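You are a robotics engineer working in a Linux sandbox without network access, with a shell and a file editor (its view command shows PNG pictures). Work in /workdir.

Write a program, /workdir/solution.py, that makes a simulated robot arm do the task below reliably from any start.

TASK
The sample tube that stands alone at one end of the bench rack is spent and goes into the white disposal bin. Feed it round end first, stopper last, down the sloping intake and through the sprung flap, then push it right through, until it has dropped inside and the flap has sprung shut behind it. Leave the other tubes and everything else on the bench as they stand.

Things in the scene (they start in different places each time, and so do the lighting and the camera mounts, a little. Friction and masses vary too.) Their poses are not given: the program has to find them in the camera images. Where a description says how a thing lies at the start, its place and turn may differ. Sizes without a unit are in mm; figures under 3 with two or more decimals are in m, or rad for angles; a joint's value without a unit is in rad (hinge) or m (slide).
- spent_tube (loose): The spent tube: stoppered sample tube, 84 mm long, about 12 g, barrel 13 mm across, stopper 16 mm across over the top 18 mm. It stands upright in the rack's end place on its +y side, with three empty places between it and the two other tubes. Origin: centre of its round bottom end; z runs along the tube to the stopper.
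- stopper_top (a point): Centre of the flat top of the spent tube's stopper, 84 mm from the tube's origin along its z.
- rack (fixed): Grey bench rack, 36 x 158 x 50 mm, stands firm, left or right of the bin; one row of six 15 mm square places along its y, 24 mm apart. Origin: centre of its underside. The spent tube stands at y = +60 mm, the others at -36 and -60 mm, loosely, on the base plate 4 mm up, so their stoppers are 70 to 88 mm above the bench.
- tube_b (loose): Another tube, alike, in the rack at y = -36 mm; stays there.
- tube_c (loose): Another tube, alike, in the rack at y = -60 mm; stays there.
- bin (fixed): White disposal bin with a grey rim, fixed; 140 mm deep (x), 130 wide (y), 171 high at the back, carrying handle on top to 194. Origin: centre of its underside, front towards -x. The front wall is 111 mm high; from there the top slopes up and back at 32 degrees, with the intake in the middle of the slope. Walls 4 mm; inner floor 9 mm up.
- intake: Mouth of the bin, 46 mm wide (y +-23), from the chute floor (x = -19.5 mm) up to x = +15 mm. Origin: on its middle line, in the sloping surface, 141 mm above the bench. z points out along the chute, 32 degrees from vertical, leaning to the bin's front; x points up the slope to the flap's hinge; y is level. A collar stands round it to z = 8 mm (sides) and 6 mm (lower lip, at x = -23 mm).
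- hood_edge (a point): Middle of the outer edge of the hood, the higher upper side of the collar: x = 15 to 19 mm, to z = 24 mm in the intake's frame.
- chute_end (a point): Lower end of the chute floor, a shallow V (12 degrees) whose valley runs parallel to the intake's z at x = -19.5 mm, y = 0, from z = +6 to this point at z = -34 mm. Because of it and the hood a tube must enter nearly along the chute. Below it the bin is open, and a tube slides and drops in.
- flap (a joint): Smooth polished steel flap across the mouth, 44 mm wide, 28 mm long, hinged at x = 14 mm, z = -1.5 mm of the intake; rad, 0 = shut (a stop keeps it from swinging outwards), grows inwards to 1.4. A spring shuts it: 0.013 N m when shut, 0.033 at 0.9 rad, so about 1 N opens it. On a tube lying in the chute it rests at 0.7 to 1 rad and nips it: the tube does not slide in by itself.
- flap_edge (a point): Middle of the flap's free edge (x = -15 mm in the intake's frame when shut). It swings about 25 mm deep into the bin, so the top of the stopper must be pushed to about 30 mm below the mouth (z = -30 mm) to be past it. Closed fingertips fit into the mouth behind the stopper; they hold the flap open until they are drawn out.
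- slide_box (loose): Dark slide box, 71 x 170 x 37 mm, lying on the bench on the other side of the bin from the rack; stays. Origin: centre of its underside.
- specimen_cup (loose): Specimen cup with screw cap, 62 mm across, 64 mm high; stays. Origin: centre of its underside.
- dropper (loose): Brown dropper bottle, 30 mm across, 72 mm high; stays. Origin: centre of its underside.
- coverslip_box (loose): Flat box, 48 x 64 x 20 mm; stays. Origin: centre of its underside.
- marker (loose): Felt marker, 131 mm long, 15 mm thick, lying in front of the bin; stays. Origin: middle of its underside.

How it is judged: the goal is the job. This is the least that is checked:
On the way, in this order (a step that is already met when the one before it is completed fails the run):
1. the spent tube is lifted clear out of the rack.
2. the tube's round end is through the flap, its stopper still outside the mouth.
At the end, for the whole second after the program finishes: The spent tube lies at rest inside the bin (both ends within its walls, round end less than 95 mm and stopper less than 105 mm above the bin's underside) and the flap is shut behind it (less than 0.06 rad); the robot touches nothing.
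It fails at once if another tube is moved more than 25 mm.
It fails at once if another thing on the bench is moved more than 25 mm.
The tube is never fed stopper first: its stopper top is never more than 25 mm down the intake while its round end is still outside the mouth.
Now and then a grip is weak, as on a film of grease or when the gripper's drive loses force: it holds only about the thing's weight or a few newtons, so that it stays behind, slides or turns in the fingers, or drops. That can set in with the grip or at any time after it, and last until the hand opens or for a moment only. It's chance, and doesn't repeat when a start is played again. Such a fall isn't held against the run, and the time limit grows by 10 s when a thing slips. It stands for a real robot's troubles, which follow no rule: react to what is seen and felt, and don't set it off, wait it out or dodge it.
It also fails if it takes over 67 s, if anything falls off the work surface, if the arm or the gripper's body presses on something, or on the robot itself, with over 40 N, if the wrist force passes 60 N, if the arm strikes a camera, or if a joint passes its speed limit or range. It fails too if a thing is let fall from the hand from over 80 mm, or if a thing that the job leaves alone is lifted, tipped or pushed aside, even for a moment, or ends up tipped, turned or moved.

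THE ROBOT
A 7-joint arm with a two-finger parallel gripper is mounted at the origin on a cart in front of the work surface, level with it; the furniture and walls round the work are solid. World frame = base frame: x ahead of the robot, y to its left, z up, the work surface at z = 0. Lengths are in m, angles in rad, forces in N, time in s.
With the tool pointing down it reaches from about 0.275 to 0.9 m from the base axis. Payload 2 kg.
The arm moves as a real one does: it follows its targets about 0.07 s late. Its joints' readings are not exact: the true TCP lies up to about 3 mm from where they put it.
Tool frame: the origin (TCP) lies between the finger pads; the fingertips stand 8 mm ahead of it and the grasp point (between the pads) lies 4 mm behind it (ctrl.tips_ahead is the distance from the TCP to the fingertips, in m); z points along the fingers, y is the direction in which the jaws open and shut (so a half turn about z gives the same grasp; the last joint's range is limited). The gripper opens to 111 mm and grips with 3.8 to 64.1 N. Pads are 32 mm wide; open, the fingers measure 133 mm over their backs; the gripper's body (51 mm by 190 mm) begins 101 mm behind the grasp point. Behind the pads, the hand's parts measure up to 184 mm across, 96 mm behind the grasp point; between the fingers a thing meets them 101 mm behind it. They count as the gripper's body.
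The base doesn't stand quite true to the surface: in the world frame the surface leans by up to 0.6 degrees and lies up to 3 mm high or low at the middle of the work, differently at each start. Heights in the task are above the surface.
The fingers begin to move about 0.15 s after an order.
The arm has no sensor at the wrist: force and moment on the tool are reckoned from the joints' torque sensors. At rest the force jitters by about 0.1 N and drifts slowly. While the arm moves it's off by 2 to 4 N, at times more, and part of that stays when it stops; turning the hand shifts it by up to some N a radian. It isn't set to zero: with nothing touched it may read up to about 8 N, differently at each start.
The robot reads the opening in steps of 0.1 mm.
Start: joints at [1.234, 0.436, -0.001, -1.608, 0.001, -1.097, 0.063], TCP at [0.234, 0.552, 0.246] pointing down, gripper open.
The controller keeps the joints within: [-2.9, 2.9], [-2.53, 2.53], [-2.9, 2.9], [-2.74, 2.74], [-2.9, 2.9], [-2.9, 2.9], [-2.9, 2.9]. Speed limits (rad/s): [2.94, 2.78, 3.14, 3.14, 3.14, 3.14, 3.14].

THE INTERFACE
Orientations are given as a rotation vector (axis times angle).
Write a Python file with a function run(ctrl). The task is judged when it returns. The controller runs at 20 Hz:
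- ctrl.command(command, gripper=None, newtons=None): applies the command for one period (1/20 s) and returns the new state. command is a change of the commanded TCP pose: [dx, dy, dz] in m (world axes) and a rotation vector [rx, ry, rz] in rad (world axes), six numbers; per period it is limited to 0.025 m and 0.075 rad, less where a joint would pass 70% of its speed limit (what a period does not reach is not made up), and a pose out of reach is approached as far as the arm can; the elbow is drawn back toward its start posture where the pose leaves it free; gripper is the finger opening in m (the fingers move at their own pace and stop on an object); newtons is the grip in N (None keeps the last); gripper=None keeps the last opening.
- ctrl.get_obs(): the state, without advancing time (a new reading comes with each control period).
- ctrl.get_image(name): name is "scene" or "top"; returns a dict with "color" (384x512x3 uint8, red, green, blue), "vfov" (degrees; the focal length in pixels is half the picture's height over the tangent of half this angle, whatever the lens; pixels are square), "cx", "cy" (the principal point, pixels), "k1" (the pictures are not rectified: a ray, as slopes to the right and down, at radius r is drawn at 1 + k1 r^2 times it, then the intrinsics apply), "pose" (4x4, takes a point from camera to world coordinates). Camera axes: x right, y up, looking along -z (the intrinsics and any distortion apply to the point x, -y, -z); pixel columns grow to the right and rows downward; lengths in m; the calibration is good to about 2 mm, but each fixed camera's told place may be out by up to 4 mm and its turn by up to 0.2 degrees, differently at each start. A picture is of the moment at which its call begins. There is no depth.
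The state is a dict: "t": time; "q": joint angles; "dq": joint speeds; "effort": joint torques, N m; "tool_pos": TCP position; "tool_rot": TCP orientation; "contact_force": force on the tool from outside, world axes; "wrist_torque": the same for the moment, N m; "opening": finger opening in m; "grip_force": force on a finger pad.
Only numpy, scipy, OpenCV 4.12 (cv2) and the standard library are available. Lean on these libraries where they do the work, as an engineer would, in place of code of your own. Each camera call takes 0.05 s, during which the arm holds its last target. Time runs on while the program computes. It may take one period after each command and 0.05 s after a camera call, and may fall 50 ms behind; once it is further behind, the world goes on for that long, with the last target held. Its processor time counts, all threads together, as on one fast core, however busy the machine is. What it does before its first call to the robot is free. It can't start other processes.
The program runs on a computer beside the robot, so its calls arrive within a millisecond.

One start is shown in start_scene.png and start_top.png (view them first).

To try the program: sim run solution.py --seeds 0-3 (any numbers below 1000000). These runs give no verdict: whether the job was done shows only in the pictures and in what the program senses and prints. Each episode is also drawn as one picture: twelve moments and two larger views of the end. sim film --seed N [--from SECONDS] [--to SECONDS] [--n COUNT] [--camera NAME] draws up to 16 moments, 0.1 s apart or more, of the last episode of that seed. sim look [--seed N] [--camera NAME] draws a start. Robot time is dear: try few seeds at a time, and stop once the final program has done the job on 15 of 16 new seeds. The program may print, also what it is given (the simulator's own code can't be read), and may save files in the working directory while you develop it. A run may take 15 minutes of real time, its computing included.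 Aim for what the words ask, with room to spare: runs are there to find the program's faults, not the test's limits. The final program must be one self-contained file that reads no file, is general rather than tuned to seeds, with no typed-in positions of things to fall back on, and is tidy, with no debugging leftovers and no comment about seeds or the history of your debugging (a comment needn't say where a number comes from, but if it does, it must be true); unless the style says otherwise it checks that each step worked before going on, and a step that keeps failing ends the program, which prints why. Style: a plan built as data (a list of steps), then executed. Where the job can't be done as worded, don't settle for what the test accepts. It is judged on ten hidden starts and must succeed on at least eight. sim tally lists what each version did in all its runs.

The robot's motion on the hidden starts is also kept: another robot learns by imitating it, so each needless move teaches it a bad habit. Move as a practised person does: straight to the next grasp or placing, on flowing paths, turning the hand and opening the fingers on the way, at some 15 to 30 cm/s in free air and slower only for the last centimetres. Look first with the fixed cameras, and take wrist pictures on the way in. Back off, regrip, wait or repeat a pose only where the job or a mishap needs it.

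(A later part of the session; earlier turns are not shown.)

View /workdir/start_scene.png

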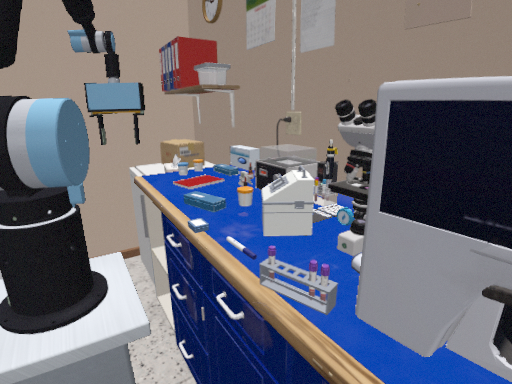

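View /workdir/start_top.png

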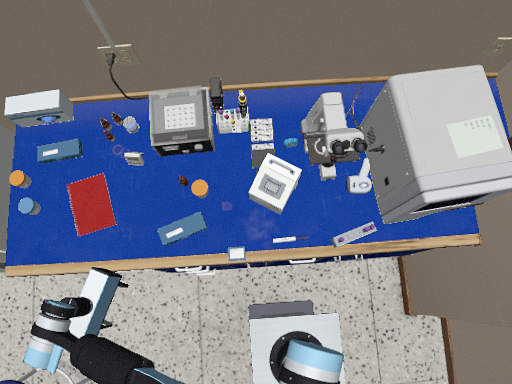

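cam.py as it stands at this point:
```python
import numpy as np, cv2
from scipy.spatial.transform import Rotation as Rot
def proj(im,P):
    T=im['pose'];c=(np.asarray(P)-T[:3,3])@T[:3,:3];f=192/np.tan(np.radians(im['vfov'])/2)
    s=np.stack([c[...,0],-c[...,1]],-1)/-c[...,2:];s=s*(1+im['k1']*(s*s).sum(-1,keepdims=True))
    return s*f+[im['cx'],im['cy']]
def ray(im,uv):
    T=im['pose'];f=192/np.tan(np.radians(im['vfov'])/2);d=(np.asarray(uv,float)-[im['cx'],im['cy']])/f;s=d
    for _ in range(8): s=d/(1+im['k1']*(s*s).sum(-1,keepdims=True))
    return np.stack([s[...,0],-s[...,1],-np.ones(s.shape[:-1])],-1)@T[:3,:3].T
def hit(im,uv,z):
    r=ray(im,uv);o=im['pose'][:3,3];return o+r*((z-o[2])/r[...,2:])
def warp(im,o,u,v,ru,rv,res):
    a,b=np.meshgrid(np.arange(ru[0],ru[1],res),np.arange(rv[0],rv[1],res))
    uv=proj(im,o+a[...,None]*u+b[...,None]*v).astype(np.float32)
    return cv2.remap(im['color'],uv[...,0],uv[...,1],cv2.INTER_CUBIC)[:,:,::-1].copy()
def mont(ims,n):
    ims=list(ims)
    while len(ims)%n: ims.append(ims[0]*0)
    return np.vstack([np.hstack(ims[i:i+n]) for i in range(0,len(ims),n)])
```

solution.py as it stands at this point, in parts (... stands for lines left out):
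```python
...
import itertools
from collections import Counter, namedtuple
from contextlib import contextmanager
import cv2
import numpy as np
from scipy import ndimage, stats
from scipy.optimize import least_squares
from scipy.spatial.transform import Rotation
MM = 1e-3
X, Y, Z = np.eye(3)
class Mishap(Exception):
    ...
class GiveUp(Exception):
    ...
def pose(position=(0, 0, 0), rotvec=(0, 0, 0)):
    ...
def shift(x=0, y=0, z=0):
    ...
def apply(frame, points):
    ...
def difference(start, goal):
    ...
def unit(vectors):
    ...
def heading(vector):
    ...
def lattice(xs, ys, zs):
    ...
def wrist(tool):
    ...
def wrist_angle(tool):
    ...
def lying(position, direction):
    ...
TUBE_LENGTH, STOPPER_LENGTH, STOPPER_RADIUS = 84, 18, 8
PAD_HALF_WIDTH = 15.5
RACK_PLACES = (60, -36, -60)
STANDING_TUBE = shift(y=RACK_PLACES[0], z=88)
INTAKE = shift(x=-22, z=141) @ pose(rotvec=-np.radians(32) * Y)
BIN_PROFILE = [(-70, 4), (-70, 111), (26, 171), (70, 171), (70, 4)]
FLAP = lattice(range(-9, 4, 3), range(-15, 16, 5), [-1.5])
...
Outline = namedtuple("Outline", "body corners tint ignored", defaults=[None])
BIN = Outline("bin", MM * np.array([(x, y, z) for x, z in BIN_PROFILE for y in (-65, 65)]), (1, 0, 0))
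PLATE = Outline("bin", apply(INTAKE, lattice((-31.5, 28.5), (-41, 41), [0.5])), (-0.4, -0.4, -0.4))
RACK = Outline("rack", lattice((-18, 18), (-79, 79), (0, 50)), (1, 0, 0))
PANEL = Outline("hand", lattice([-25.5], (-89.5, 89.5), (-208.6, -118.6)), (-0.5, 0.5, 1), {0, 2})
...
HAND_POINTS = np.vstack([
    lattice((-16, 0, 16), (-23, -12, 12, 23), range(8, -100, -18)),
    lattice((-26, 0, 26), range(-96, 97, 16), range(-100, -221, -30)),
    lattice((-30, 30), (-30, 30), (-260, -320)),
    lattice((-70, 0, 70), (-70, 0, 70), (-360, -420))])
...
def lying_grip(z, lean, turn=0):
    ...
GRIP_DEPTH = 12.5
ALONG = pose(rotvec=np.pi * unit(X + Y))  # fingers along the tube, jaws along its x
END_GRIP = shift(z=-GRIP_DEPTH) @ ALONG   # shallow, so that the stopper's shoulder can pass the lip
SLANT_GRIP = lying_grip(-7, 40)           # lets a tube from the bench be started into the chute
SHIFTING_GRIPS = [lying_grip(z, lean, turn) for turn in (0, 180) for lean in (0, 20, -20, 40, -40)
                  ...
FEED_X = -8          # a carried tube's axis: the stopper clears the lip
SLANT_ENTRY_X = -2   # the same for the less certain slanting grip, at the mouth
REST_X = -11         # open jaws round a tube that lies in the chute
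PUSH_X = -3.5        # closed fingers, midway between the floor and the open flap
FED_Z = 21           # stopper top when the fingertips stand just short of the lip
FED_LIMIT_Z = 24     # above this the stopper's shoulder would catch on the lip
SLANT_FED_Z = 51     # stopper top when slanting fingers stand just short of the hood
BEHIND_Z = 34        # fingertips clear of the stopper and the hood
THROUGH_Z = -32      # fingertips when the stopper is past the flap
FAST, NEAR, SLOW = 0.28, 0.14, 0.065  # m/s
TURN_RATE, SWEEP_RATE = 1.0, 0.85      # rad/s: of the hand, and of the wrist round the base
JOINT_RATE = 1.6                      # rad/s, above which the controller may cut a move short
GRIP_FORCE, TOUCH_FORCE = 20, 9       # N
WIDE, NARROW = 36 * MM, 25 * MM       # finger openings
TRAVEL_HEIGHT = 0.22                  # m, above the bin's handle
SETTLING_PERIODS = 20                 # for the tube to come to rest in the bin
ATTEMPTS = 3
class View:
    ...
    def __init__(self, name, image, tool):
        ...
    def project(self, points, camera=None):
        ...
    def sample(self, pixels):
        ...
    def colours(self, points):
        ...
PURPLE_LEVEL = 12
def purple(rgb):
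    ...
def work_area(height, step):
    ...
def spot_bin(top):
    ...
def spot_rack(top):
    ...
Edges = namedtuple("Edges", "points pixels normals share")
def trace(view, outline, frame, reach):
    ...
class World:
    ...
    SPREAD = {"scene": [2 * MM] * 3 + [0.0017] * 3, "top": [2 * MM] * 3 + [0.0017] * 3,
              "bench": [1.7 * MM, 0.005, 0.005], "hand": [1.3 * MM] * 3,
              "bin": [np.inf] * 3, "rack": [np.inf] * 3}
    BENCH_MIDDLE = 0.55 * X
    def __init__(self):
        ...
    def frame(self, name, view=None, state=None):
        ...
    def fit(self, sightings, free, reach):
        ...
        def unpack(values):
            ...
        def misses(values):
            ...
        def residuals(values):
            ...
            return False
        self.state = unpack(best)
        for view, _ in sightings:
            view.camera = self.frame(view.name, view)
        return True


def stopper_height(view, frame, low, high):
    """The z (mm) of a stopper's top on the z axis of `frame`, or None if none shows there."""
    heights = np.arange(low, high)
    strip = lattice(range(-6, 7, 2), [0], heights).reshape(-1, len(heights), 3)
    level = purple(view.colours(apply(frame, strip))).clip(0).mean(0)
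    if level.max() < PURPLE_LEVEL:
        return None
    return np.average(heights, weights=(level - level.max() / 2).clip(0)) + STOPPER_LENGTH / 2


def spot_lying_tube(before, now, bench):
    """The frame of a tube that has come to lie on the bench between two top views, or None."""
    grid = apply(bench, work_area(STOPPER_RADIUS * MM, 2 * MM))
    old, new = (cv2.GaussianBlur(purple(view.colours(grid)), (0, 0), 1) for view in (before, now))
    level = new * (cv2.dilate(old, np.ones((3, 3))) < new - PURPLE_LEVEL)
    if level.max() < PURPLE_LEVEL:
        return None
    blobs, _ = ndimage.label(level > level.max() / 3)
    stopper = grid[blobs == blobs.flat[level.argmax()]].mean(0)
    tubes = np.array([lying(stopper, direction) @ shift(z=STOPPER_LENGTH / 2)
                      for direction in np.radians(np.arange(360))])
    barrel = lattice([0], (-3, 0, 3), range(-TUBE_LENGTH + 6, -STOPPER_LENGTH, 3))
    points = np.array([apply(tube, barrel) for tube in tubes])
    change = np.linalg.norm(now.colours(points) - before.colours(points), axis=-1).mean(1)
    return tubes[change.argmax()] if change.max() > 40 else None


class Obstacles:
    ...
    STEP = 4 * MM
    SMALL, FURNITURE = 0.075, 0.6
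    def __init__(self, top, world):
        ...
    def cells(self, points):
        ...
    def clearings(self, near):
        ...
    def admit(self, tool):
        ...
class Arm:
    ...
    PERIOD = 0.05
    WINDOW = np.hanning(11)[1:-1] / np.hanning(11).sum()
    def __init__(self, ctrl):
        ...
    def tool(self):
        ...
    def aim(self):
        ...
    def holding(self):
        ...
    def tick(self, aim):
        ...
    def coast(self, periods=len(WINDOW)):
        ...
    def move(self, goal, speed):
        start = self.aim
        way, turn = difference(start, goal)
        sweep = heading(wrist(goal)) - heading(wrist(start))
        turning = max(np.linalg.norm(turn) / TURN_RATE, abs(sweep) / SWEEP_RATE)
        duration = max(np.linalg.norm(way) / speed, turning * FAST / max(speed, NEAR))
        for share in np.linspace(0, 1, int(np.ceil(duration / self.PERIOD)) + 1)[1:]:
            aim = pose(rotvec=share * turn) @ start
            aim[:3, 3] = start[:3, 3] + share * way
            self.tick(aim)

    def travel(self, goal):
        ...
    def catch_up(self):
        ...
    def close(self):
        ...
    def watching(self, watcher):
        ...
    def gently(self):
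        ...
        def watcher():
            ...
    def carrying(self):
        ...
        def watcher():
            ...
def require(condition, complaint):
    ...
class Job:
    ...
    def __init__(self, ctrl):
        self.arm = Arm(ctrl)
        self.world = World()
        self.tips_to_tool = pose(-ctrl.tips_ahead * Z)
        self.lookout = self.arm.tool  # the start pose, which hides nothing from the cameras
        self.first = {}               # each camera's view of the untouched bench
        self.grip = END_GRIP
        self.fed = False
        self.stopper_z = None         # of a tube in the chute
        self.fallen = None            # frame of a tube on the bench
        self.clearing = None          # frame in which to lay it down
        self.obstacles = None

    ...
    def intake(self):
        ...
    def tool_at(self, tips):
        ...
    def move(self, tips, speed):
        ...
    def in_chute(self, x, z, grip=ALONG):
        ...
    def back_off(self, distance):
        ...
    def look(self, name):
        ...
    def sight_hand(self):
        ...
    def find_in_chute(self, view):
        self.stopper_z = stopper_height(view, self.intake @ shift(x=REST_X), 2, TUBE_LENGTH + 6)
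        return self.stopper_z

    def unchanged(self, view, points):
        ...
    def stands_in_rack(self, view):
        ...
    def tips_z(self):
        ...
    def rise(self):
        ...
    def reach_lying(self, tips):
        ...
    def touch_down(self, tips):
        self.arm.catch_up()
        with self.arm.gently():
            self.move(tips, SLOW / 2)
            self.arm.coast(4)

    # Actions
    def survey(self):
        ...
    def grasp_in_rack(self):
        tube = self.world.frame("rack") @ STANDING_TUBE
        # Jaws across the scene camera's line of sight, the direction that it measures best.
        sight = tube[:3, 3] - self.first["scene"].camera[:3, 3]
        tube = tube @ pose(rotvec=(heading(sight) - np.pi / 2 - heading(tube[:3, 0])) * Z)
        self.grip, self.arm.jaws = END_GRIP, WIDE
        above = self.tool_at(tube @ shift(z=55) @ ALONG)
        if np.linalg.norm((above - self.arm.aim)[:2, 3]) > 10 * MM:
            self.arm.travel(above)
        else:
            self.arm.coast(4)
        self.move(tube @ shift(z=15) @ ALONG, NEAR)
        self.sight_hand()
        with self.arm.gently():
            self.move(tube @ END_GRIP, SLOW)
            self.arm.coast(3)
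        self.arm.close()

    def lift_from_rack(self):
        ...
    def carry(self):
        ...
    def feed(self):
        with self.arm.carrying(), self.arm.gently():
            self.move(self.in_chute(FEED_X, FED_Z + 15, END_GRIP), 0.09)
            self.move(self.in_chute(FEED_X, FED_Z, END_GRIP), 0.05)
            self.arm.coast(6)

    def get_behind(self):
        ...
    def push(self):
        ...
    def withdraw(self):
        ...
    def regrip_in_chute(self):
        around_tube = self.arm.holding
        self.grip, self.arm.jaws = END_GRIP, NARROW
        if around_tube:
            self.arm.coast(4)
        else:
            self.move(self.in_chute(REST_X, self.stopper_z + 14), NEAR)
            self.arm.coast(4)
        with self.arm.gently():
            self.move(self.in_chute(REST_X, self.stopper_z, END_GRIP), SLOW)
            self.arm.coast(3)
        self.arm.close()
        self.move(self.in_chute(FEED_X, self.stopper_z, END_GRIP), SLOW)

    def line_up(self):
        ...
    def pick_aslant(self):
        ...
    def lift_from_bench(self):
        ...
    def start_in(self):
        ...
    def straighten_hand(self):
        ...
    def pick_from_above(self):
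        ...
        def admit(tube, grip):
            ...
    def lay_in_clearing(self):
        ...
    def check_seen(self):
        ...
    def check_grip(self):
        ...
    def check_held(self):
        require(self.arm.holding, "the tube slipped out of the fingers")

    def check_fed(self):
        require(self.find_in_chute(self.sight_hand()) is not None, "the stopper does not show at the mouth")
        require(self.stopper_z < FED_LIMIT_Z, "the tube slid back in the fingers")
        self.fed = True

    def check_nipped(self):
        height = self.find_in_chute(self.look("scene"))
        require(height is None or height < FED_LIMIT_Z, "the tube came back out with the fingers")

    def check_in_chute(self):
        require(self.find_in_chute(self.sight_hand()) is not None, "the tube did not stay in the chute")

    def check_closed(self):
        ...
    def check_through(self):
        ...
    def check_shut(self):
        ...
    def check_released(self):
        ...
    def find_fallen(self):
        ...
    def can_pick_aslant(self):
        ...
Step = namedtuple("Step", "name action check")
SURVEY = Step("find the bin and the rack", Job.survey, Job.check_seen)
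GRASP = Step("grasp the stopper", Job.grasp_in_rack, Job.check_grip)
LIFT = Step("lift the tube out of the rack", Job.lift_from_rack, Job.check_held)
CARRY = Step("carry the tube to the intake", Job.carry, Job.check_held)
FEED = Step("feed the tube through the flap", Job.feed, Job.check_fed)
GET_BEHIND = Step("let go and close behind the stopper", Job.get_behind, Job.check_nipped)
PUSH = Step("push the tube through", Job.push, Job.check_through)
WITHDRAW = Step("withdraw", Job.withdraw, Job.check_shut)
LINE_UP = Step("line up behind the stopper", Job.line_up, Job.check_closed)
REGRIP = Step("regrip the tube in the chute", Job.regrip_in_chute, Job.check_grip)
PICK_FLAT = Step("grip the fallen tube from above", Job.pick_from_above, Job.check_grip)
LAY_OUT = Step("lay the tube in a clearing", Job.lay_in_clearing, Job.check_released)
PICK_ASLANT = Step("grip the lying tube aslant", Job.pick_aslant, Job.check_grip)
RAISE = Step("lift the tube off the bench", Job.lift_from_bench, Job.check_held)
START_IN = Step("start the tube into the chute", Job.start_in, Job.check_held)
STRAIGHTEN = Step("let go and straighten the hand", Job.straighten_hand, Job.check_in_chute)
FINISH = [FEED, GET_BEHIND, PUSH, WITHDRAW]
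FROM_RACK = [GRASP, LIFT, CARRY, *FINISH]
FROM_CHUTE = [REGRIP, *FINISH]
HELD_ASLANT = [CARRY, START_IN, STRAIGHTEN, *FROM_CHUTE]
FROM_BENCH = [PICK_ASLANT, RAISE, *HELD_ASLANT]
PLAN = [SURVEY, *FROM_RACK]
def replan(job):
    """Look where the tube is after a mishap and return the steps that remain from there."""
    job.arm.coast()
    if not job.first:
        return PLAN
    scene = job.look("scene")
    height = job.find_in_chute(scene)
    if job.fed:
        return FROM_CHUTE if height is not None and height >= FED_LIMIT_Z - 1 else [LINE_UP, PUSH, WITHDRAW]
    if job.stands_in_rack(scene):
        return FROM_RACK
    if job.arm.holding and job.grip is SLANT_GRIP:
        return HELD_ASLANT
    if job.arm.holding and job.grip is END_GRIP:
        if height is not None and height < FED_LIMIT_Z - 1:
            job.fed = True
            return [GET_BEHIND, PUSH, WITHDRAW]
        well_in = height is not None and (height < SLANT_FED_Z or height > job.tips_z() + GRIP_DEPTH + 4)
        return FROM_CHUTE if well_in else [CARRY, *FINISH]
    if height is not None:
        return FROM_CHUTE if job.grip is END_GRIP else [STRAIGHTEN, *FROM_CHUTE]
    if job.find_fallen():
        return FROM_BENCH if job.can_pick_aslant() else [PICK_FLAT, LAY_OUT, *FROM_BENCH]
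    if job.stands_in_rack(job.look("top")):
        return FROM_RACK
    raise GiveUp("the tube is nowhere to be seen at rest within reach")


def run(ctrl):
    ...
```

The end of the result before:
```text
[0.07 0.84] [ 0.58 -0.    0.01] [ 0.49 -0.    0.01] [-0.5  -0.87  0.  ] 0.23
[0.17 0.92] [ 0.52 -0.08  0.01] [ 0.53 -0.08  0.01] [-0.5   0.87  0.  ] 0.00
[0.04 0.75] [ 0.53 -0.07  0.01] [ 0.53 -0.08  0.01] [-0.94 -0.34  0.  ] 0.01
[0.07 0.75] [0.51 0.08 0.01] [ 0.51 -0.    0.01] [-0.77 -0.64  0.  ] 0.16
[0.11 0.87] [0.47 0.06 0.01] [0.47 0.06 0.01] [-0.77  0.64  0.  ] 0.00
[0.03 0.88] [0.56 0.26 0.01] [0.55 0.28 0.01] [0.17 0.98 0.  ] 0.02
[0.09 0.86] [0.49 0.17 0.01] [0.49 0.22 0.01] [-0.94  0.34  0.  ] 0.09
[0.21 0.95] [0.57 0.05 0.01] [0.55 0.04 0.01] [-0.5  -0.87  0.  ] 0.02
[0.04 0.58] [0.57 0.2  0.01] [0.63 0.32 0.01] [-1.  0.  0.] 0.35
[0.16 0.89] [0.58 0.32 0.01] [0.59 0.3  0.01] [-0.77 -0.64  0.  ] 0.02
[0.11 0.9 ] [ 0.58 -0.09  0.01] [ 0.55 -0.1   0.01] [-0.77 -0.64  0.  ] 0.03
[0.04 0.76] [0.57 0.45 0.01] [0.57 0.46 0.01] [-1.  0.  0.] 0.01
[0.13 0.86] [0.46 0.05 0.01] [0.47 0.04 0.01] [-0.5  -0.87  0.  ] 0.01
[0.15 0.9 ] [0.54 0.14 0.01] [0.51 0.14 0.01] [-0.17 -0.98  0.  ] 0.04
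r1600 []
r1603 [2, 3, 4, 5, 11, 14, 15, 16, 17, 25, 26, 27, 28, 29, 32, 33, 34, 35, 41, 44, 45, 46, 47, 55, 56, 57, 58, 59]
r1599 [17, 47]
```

```bash
cd /workdir; (cat solution.py rec.py f_drop.py; echo 'COND=lambda j,d: np.hypot(d[0],d[1])>0.03') > tB.py
(cat solution.py rec.py f_drop.py; echo 'COND=lambda j,d: d[2]>0.025') > tE.py
(cat solution.py rec.py f_drop.py; echo 'COND=lambda j,d: np.linalg.norm(j.arm.obs["tool_pos"]-apply(j.intake,[0,0,.13]))<.04') > tF.py
sim run tB.py --seeds 10,12; sim run tE.py --seeds 14,15; sim run tF.py --seeds 16,17
```

```text
seed 10: ran (44.3 s, 0.15 s of it while the program computed)
  peaks (forces smoothed over 0.04 s; joint_speed as a share of its limit): {'wrist_N': 2.63, 'joint_speed': 0.55}
  printed:
       change top [0. 0. 0.]
    5.6 s: 'carry the tube to the intake' failed: the tube slipped out of the fingers
       t=6.0 stopper None tips 97.0 hand [-2.4  1.8  0.6]
       t=35.8 stopper 49.0 tips 75.4 hand [-1.4  0.8  0.2]
       t=38.1 stopper 20.7 tips 9.4 hand [-1.5  0.9  0.4]
       t=38.9 stopper 20.2 tips 33.9 hand [-1.5  0.9  0.4]
       t=41.8 stopper None tips 86.5 hand [-1.5  0.9  0.4]
       change top [2. 3. 5.]
    42.9 s: the tube is in the bin and the flap is shut
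    /workdir/data/r1897.pkl
seed 12: ran (39.85 s, 0.1 s of it while the program computed)
  peaks (forces smoothed over 0.04 s; joint_speed as a share of its limit): {'wrist_N': 2.64, 'joint_speed': 0.43}
  printed:
       change top [0. 0. 0.]
    5.3 s: 'carry the tube to the intake' failed: the tube slipped out of the fingers
       t=5.8 stopper None tips 58.5 hand [-1.9  1.3 -0. ]
       t=31.3 stopper 49.2 tips 75.4 hand [-1.   0.4 -0.5]
       t=33.6 stopper 21.9 tips 9.1 hand [-1.   0.4 -0.3]
       t=34.5 stopper 20.7 tips 33.9 hand [-1.   0.4 -0.3]
       t=37.4 stopper None tips 86.2 hand [-1.   0.4 -0.3]
       change top [ 8.  9. 11.]
    38.5 s: the tube is in the bin and the flap is shut
    /workdir/data/r1899.pkl
seed 10 drawn, picture: /workdir/pics/film_31_10.png
seed 12 drawn, picture: /workdir/pics/film_31_12.png
2 run
seed 14: ran (15.58 s, 0.13 s of it while the program computed)
  peaks (forces smoothed over 0.04 s; joint_speed as a share of its limit): {'wrist_N': 6.32, 'joint_speed': 0.21}
  printed:
       change top [0. 0. 0.]
    3.7 s: 'carry the tube to the intake' failed: the tube slipped out of the fingers
       t=4.1 stopper None tips 128.5 hand [-1.2  0.5  0.1]
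       change scene [4. 5. 9.]
       t=9.4 stopper 21.7 tips 10.1 hand [-2.3  1.3  0.5]
       t=10.2 stopper 20.5 tips 34.0 hand [-2.3  1.3  0.5]
       t=13.1 stopper None tips 86.4 hand [-2.3  1.3  0.5]
       change top [3. 3. 5.]
    14.2 s: the tube is in the bin and the flap is shut
    /workdir/data/r1936.pkl
seed 15: ran (15.2 s, 0.1 s of it while the program computed)
  peaks (forces smoothed over 0.04 s; joint_speed as a share of its limit): {'wrist_N': 2.67, 'joint_speed': 0.25}
  printed:
       change top [0. 0. 0.]
    3.6 s: 'carry the tube to the intake' failed: the tube slipped out of the fingers
       t=4.0 stopper None tips 149.4 hand [-0.9  0.3  1.9]
       change scene [ 4.  6. 10.]
       t=9.0 stopper 21.5 tips 9.8 hand [-0.8  0.4  1.1]
       t=9.8 stopper 21.6 tips 34.2 hand [-0.8  0.4  1.1]
       t=12.7 stopper None tips 86.8 hand [-0.8  0.4  1.1]
       change top [3. 4. 5.]
    13.8 s: the tube is in the bin and the flap is shut
    /workdir/data/r1937.pkl
seed 14 drawn, picture: /workdir/pics/film_33_14.png
seed 15 drawn, picture: /workdir/pics/film_33_15.png
2 run
seed 16: ran (11.5 s, 0.1 s of it while the program computed)
  peaks (forces smoothed over 0.04 s; joint_speed as a share of its limit): {'wrist_N': 2.11, 'joint_speed': 0.49}
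  printed:
       change top [0. 0. 0.]
    6.3 s: 'feed the tube through the flap' failed: the tube slipped out of the fingers
       t=6.8 stopper None tips 86.1 hand [-1.1  0.7 -2. ]
    Stopped: the tube is nowhere to be seen at rest within reach
    /workdir/data/r1975.pkl
seed 17: ran (37.24 s, 0.09 s of it while the program computed)
  peaks (forces smoothed over 0.04 s; joint_speed as a share of its limit): {'wrist_N': 2.49, 'joint_speed': 0.41}
  printed:
       change top [0. 0. 0.]
    5.0 s: 'feed the tube through the flap' failed: the tube slipped out of the fingers
       t=5.4 stopper None tips 86.9 hand [-1.1  0.6 -0.2]
       t=28.6 stopper 50.2 tips 76.8 hand [-1.5  0.8 -0.4]
       t=31.0 stopper 20.5 tips 9.7 hand [-1.7  1.  -0.1]
       t=31.8 stopper 20.1 tips 34.0 hand [-1.7  1.  -0.1]
       t=34.7 stopper None tips 86.6 hand [-1.7  1.  -0.1]
       change top [1. 1. 4.]
    35.8 s: the tube is in the bin and the flap is shut
    /workdir/data/r1976.pkl
seed 16 drawn, picture: /workdir/pics/film_35_16.png
seed 17 drawn, picture: /workdir/pics/film_35_17.png
2 run
```

```bash
cd /workdir; sim film --seed 16 --from 5.9 --to 7.4 --n 16 --camera scene; sim film --seed 12 --from 9 --to 33 --n 16
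```

View /workdir/pics/film_35_16.png

View /workdir/pics/film_31_12.png

```text
picture: /workdir/pics/part_0_16.png
picture: /workdir/pics/part_1_12.png
```

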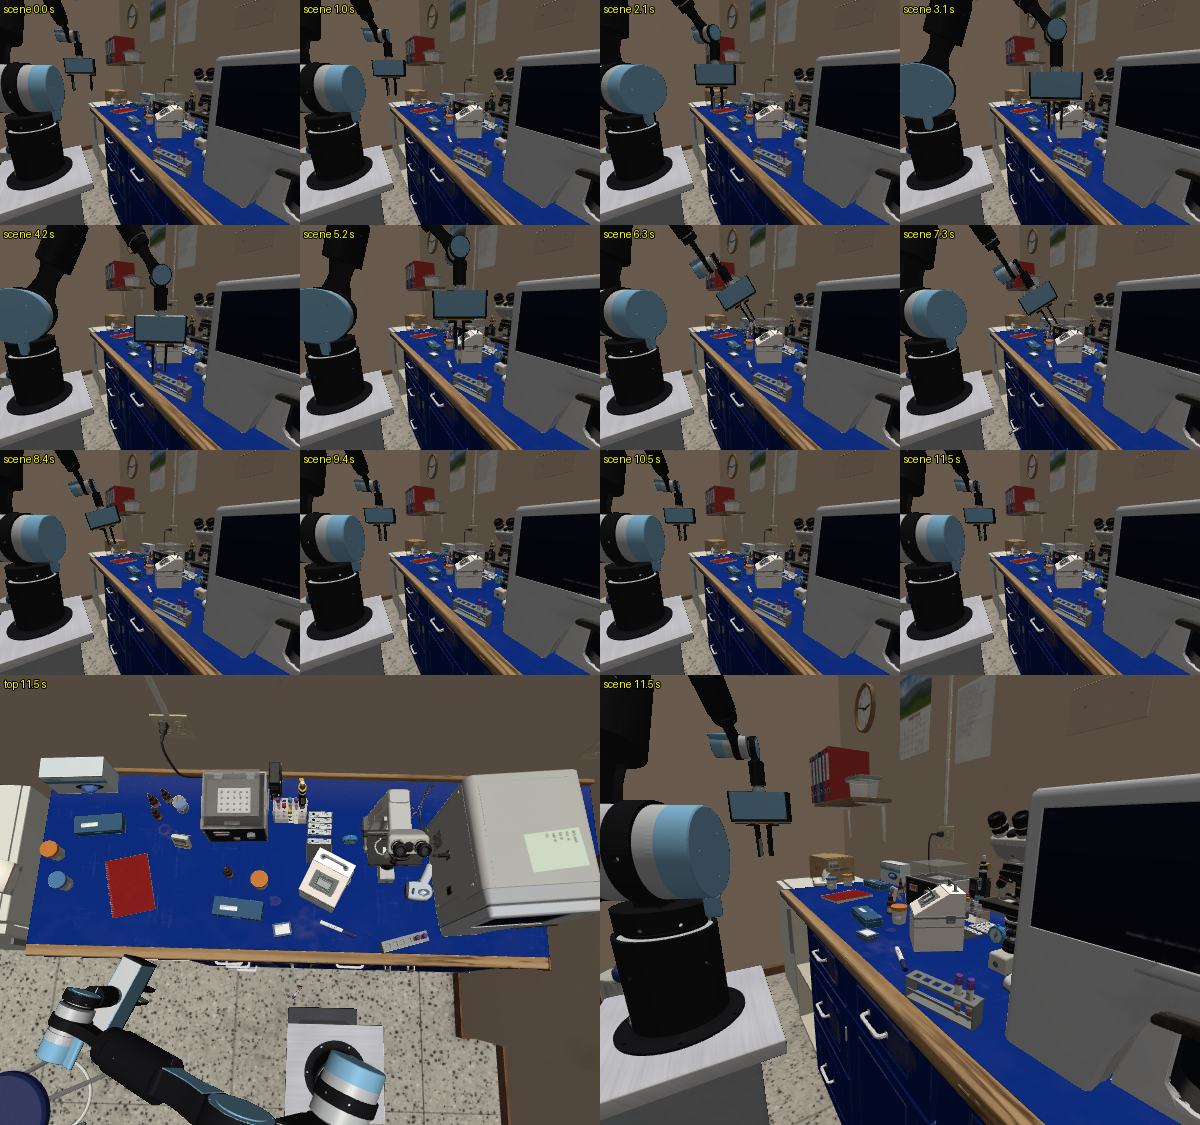

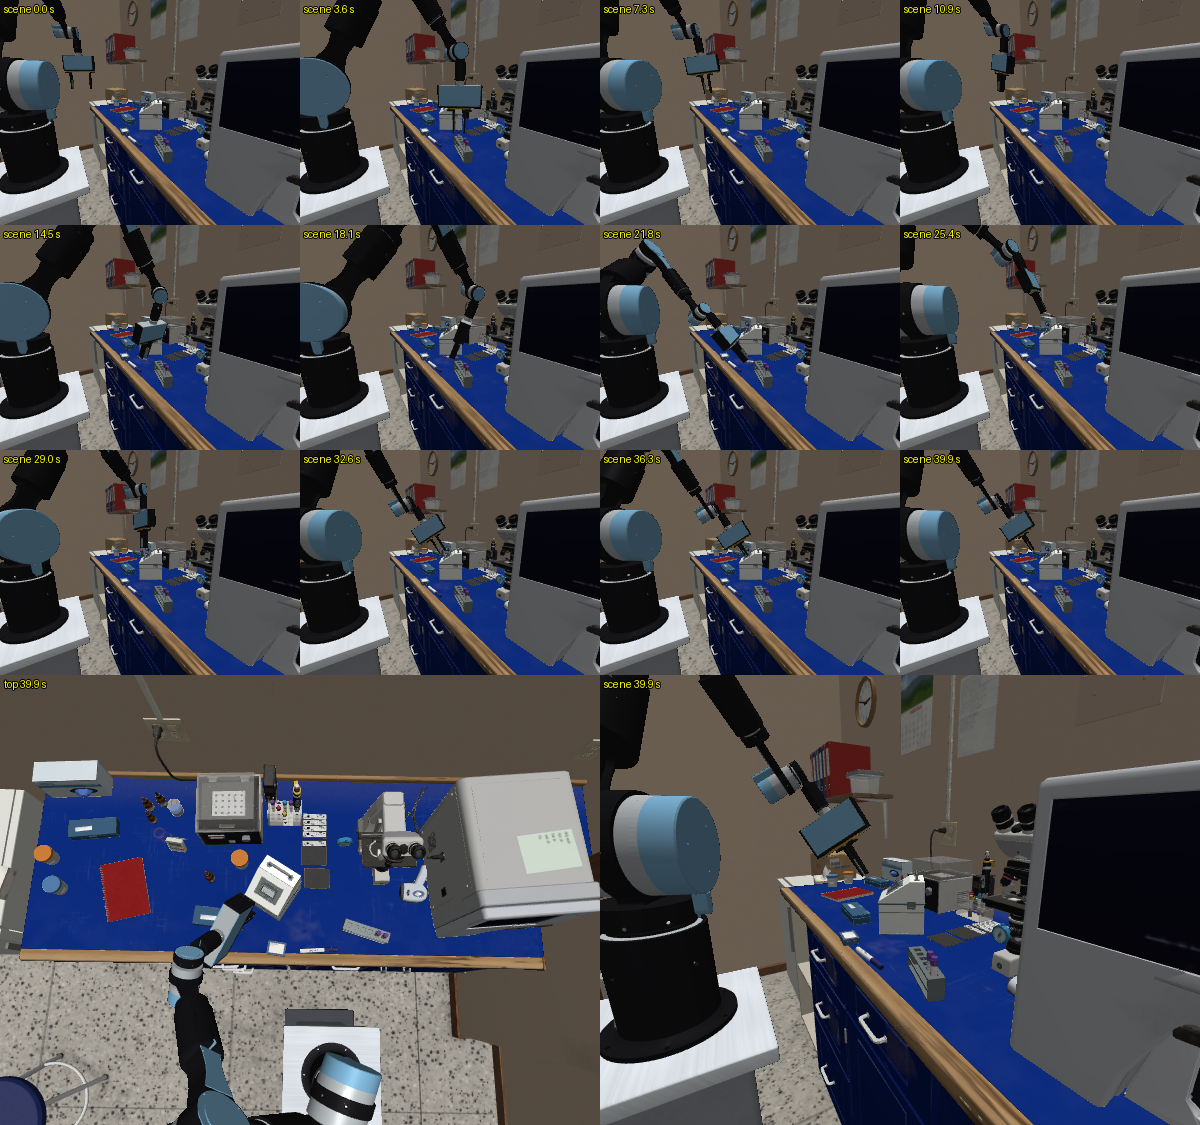

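```bash
cd /workdir; python3 - <<'E'
exec(open('ed.py').read())
between("def stopper_height","def spot_lying_tube",'''def spot_stopper(before, now, frame, heights):
    """The z (mm) of the top of a stopper that has appeared on the z axis of `frame`, or None."""
    strip = apply(frame, lattice(range(-8, 9, 2), [0], heights)).reshape(-1, len(heights), 3)
    gain = purple(now.colours(strip)) - purple(before.colours(strip)).clip(0)
    level = np.sort(gain, axis=0)[-4:].mean(0)  # a finger may hide half of the stopper
    if level.max() < PURPLE_LEVEL:
        return None
    return np.average(heights, weights=(level - level.max() / 2).clip(0)) + STOPPER_LENGTH / 2


''')
rep("        self.stopper_z = stopper_height(view, self.intake @ shift(x=REST_X), 2, TUBE_LENGTH + 6)\n",
"        axis = self.intake @ shift(x=REST_X)\n        self.stopper_z = spot_stopper(self.first[view.name], view, axis, np.arange(2, TUBE_LENGTH + 10))\n")
rep("        self.fed = False\n","        self.entered = False          # whether the tube is too deep in the chute to fall out\n")
rep("        self.fed = True\n\n    def check_nipped","\n    def check_nipped")
rep('''FED_Z + 15, END_GRIP), 0.09)
''','''FED_Z + 15, END_GRIP), 0.09)
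            self.entered = True
''')
rep('''        around_tube = self.arm.holding
        self.grip, self.arm.jaws = END_GRIP, NARROW
        if around_tube:
            self.arm.coast(4)
        else:
            self.move(self.in_chute(REST_X, self.stopper_z + 14), NEAR)
            self.arm.coast(4)
''','''        around_tube = self.arm.holding
        self.entered, self.arm.jaws = False, NARROW
        if not around_tube:
            self.move(self.in_chute(REST_X, self.stopper_z + 14), NEAR)
        self.arm.coast(4)
''')
rep('''        self.arm.coast(4)
        self.rise()''','''        self.arm.coast(4)
        self.back_off(30)
        self.rise()''')
between("    if job.fed:","    if job.find_fallen()",'''    carried = job.arm.holding and job.arm.aim[2, 3] > TRAVEL_HEIGHT / 2
    if job.stands_in_rack(scene):
        return FROM_RACK
    if height is None and job.entered and not carried:
        return [LINE_UP, PUSH, WITHDRAW]
    if carried and job.grip is SLANT_GRIP and (height is None or height > SLANT_FED_Z + 8):
        return HELD_ASLANT
    if height is not None and height < TUBE_LENGTH + 3:
        if job.grip is not END_GRIP:
            return [STRAIGHTEN, *FROM_CHUTE]
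        if height >= FED_LIMIT_Z - 1:
            return FROM_CHUTE
        job.entered = True
        return [GET_BEHIND if carried else LINE_UP, PUSH, WITHDRAW]
    if carried and job.grip is END_GRIP:
        return [CARRY, *FINISH]
''')
rep('''        turning = max(np.linalg.norm(turn) / TURN_RATE, abs(sweep) / SWEEP_RATE)
        duration = max(np.linalg.norm(way) / speed, turning * FAST / max(speed, NEAR))
''','''        turning = max(np.linalg.norm(turn) / TURN_RATE, abs(sweep) / SWEEP_RATE)
        duration = max(np.linalg.norm(way), turning * FAST) / speed  # slow moves also turn slowly
''')
save()
E
cat > t8.py <<'E'
import pickle,glob
from solution import *
np.set_printoptions(precision=1,suppress=True,linewidth=200)
for f in sorted(glob.glob('data/r*.pkl')):
    log,ims,st=pickle.load(open(f,'rb'));W=World();W.state=st;I=W.frame('bin')@INTAKE
    V=[View(n,im,pose(o['tool_pos'],o['tool_rot'])) for n,o,im in ims if n=='scene']
    for v in V: v.camera=W.frame(v.name,v)
    hs=np.arange(2,94);strip=apply(I@shift(x=REST_X),lattice(range(-8,9,2),[0],hs)).reshape(-1,len(hs),3)
    print(f,' '.join('%s(%.0f)'%((lambda h:h and round(h,1))(spot_stopper(V[0],v,I@shift(x=REST_X),hs)),np.sort(purple(v.colours(strip))-purple(V[0].colours(strip)).clip(0),0)[-4:].mean(0).max()) for v in V[1:]))
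import cam
d=pickle.load(open('data/0.pkl','rb'))
for a,b in [((344,107),(336,146)),((368,108),(357,145))]:
    o1,o2=d['scene']['pose'][:3,3],d['top']['pose'][:3,3];r1,r2=cam.ray(d['scene'],a),cam.ray(d['top'],b);t=np.linalg.lstsq(np.c_[r1,-r2],o2-o1,rcond=None)[0];print((o1+t[0]*r1)*1e3,(o2+t[1]*r2)*1e3)
log,ims,st=pickle.load(open('data/r1937.pkl','rb'))
P=np.array([l[2]['tool_pos'] for l in log]);t=np.array([l[2]['t'] for l in log]);print(' '.join('%.1f:%.0f'%(a,b*100) for a,b in zip(t[::2],(np.linalg.norm(np.diff(P,axis=0),axis=1)/np.diff(t))[::2])))
E
python3 t8.py
```

```text
data/r1277.pkl None(1) None(-3) None(-2) None(1) None(5) 95.4(34) 58.3(30) 20.9(33) 21.4(35) 21.3(35) None(2) None(2)
data/r1278.pkl None(3) None(4) None(2) None(4) None(4) 96.4(45) 58.6(44) 21.1(44) 20.6(43) 20.7(45) None(2) None(4)
data/r1434.pkl None(1) 56.9(13) 19.3(36) 17.3(40) None(1) None(2)
data/r1435.pkl None(3) None(10) 20.5(42) 21.4(48) None(3) None(4)
data/r1436.pkl None(3) None(3) 21.0(46) 19.1(47) None(3) None(3)
data/r1437.pkl None(4) None(9) 22.3(30) 21.9(39) None(2) None(2)
data/r1557.pkl None(3) None(3) None(4) 63.4(18) 22.9(35) 21.7(34) None(3) None(3)
data/r1576.pkl None(2) None(5) 83.8(40) 83.6(37) 22.0(37) 21.9(41) None(2) None(2)
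data/r1599.pkl None(1) None(0) None(0)
data/r1600.pkl None(3) None(3) None(2)
data/r1603.pkl None(5) None(2) None(3) 92.4(41) None(3) 90.9(39) None(2) 91.1(39)
data/r1796.pkl None(3) None(5) 30.0(41) 29.1(39) 16.6(40) None(4) None(3)
data/r1797.pkl None(3) None(5) 28.9(42) 29.6(45) 17.0(46) None(4) None(4)
data/r1798.pkl None(2) None(9) 31.2(39) 30.4(42) 18.8(38) None(2) None(2)
data/r1897.pkl None(4) None(2) None(2) 49.6(40) 22.4(42) 21.4(42) None(3) None(2)
data/r1899.pkl None(0) None(0) None(0) 49.6(33) 22.7(28) 21.7(29) None(-0) None(0)
data/r1936.pkl None(1) None(2) None(1) None(4) 22.4(31) 21.4(30) None(2) None(2)
data/r1937.pkl None(3) None(6) None(3) None(6) 22.6(46) 22.1(52) None(3) None(3)
data/r1975.pkl None(2) 57.1(20) None(4) None(4)
data/r1976.pkl None(3) None(3) None(2) None(3) 50.8(54) 21.0(53) 20.5(54) None(3) None(3)
[ 668.9 -112.1  350.6] [656.5 -97.8 343.2]
[ 675.  -178.1  345.7] [ 662.  -160.7  336.4]
0.2:0 0.3:3 0.5:15 0.6:26 0.7:29 0.8:29 0.8:28 0.9:28 1.1:28 1.1:28 1.2:28 1.4:28 1.4:27 1.6:22 1.6:11 1.8:10 1.9:12 2.0:9 2.1:6 2.2:6 2.3:5 2.4:3 2.5:1 2.6:0 2.7:0 2.8:0 2.9:0 3.0:1 3.1:4 3.2:10 3.3:15 3.4:18 3.5:19 3.6:18 3.7:18 3.8:16 3.9:6 4.0:1 4.2:1 4.2:4 4.3:14 4.5:21 4.5:20 4.7:6 4.8:9 4.9:10 5.0:8 5.1:6 5.2:5 5.3:4 5.4:2 5.5:0 5.6:0 5.7:0 5.8:0 5.9:0 6.0:2 6.1:7 6.2:13 6.3:17 6.4:19 6.5:19 6.6:18 6.7:22 6.8:26 6.9:27 7.0:26 7.1:26 7.2:27 7.3:26 7.4:25 7.5:18 7.7:7 7.8:12 7.8:12 8.0:10 8.1:8 8.2:8 8.2:9 8.3:9 8.4:9 8.6:8 8.7:7 8.8:5 8.8:4 8.9:2 9.1:0 9.2:1 9.3:1 9.4:3 9.5:6 9.6:8 9.7:8 9.8:2 9.9:1 10.1:2 10.2:4 10.2:6 10.3:6 10.4:6 10.6:7 10.7:6 10.8:6 10.8:6 10.9:6 11.1:6 11.2:5 11.2:2 11.3:1 11.4:6 11.6:10 11.7:12 11.8:11 11.8:11 11.9:11 12.1:13 12.2:15 12.2:18 12.3:18 12.4:13 12.6:5 12.7:2 12.8:1 12.9:1 13.1:1 13.2:0 13.2:0 13.3:0 13.4:0 13.6:0 13.7:0 13.8:0
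```

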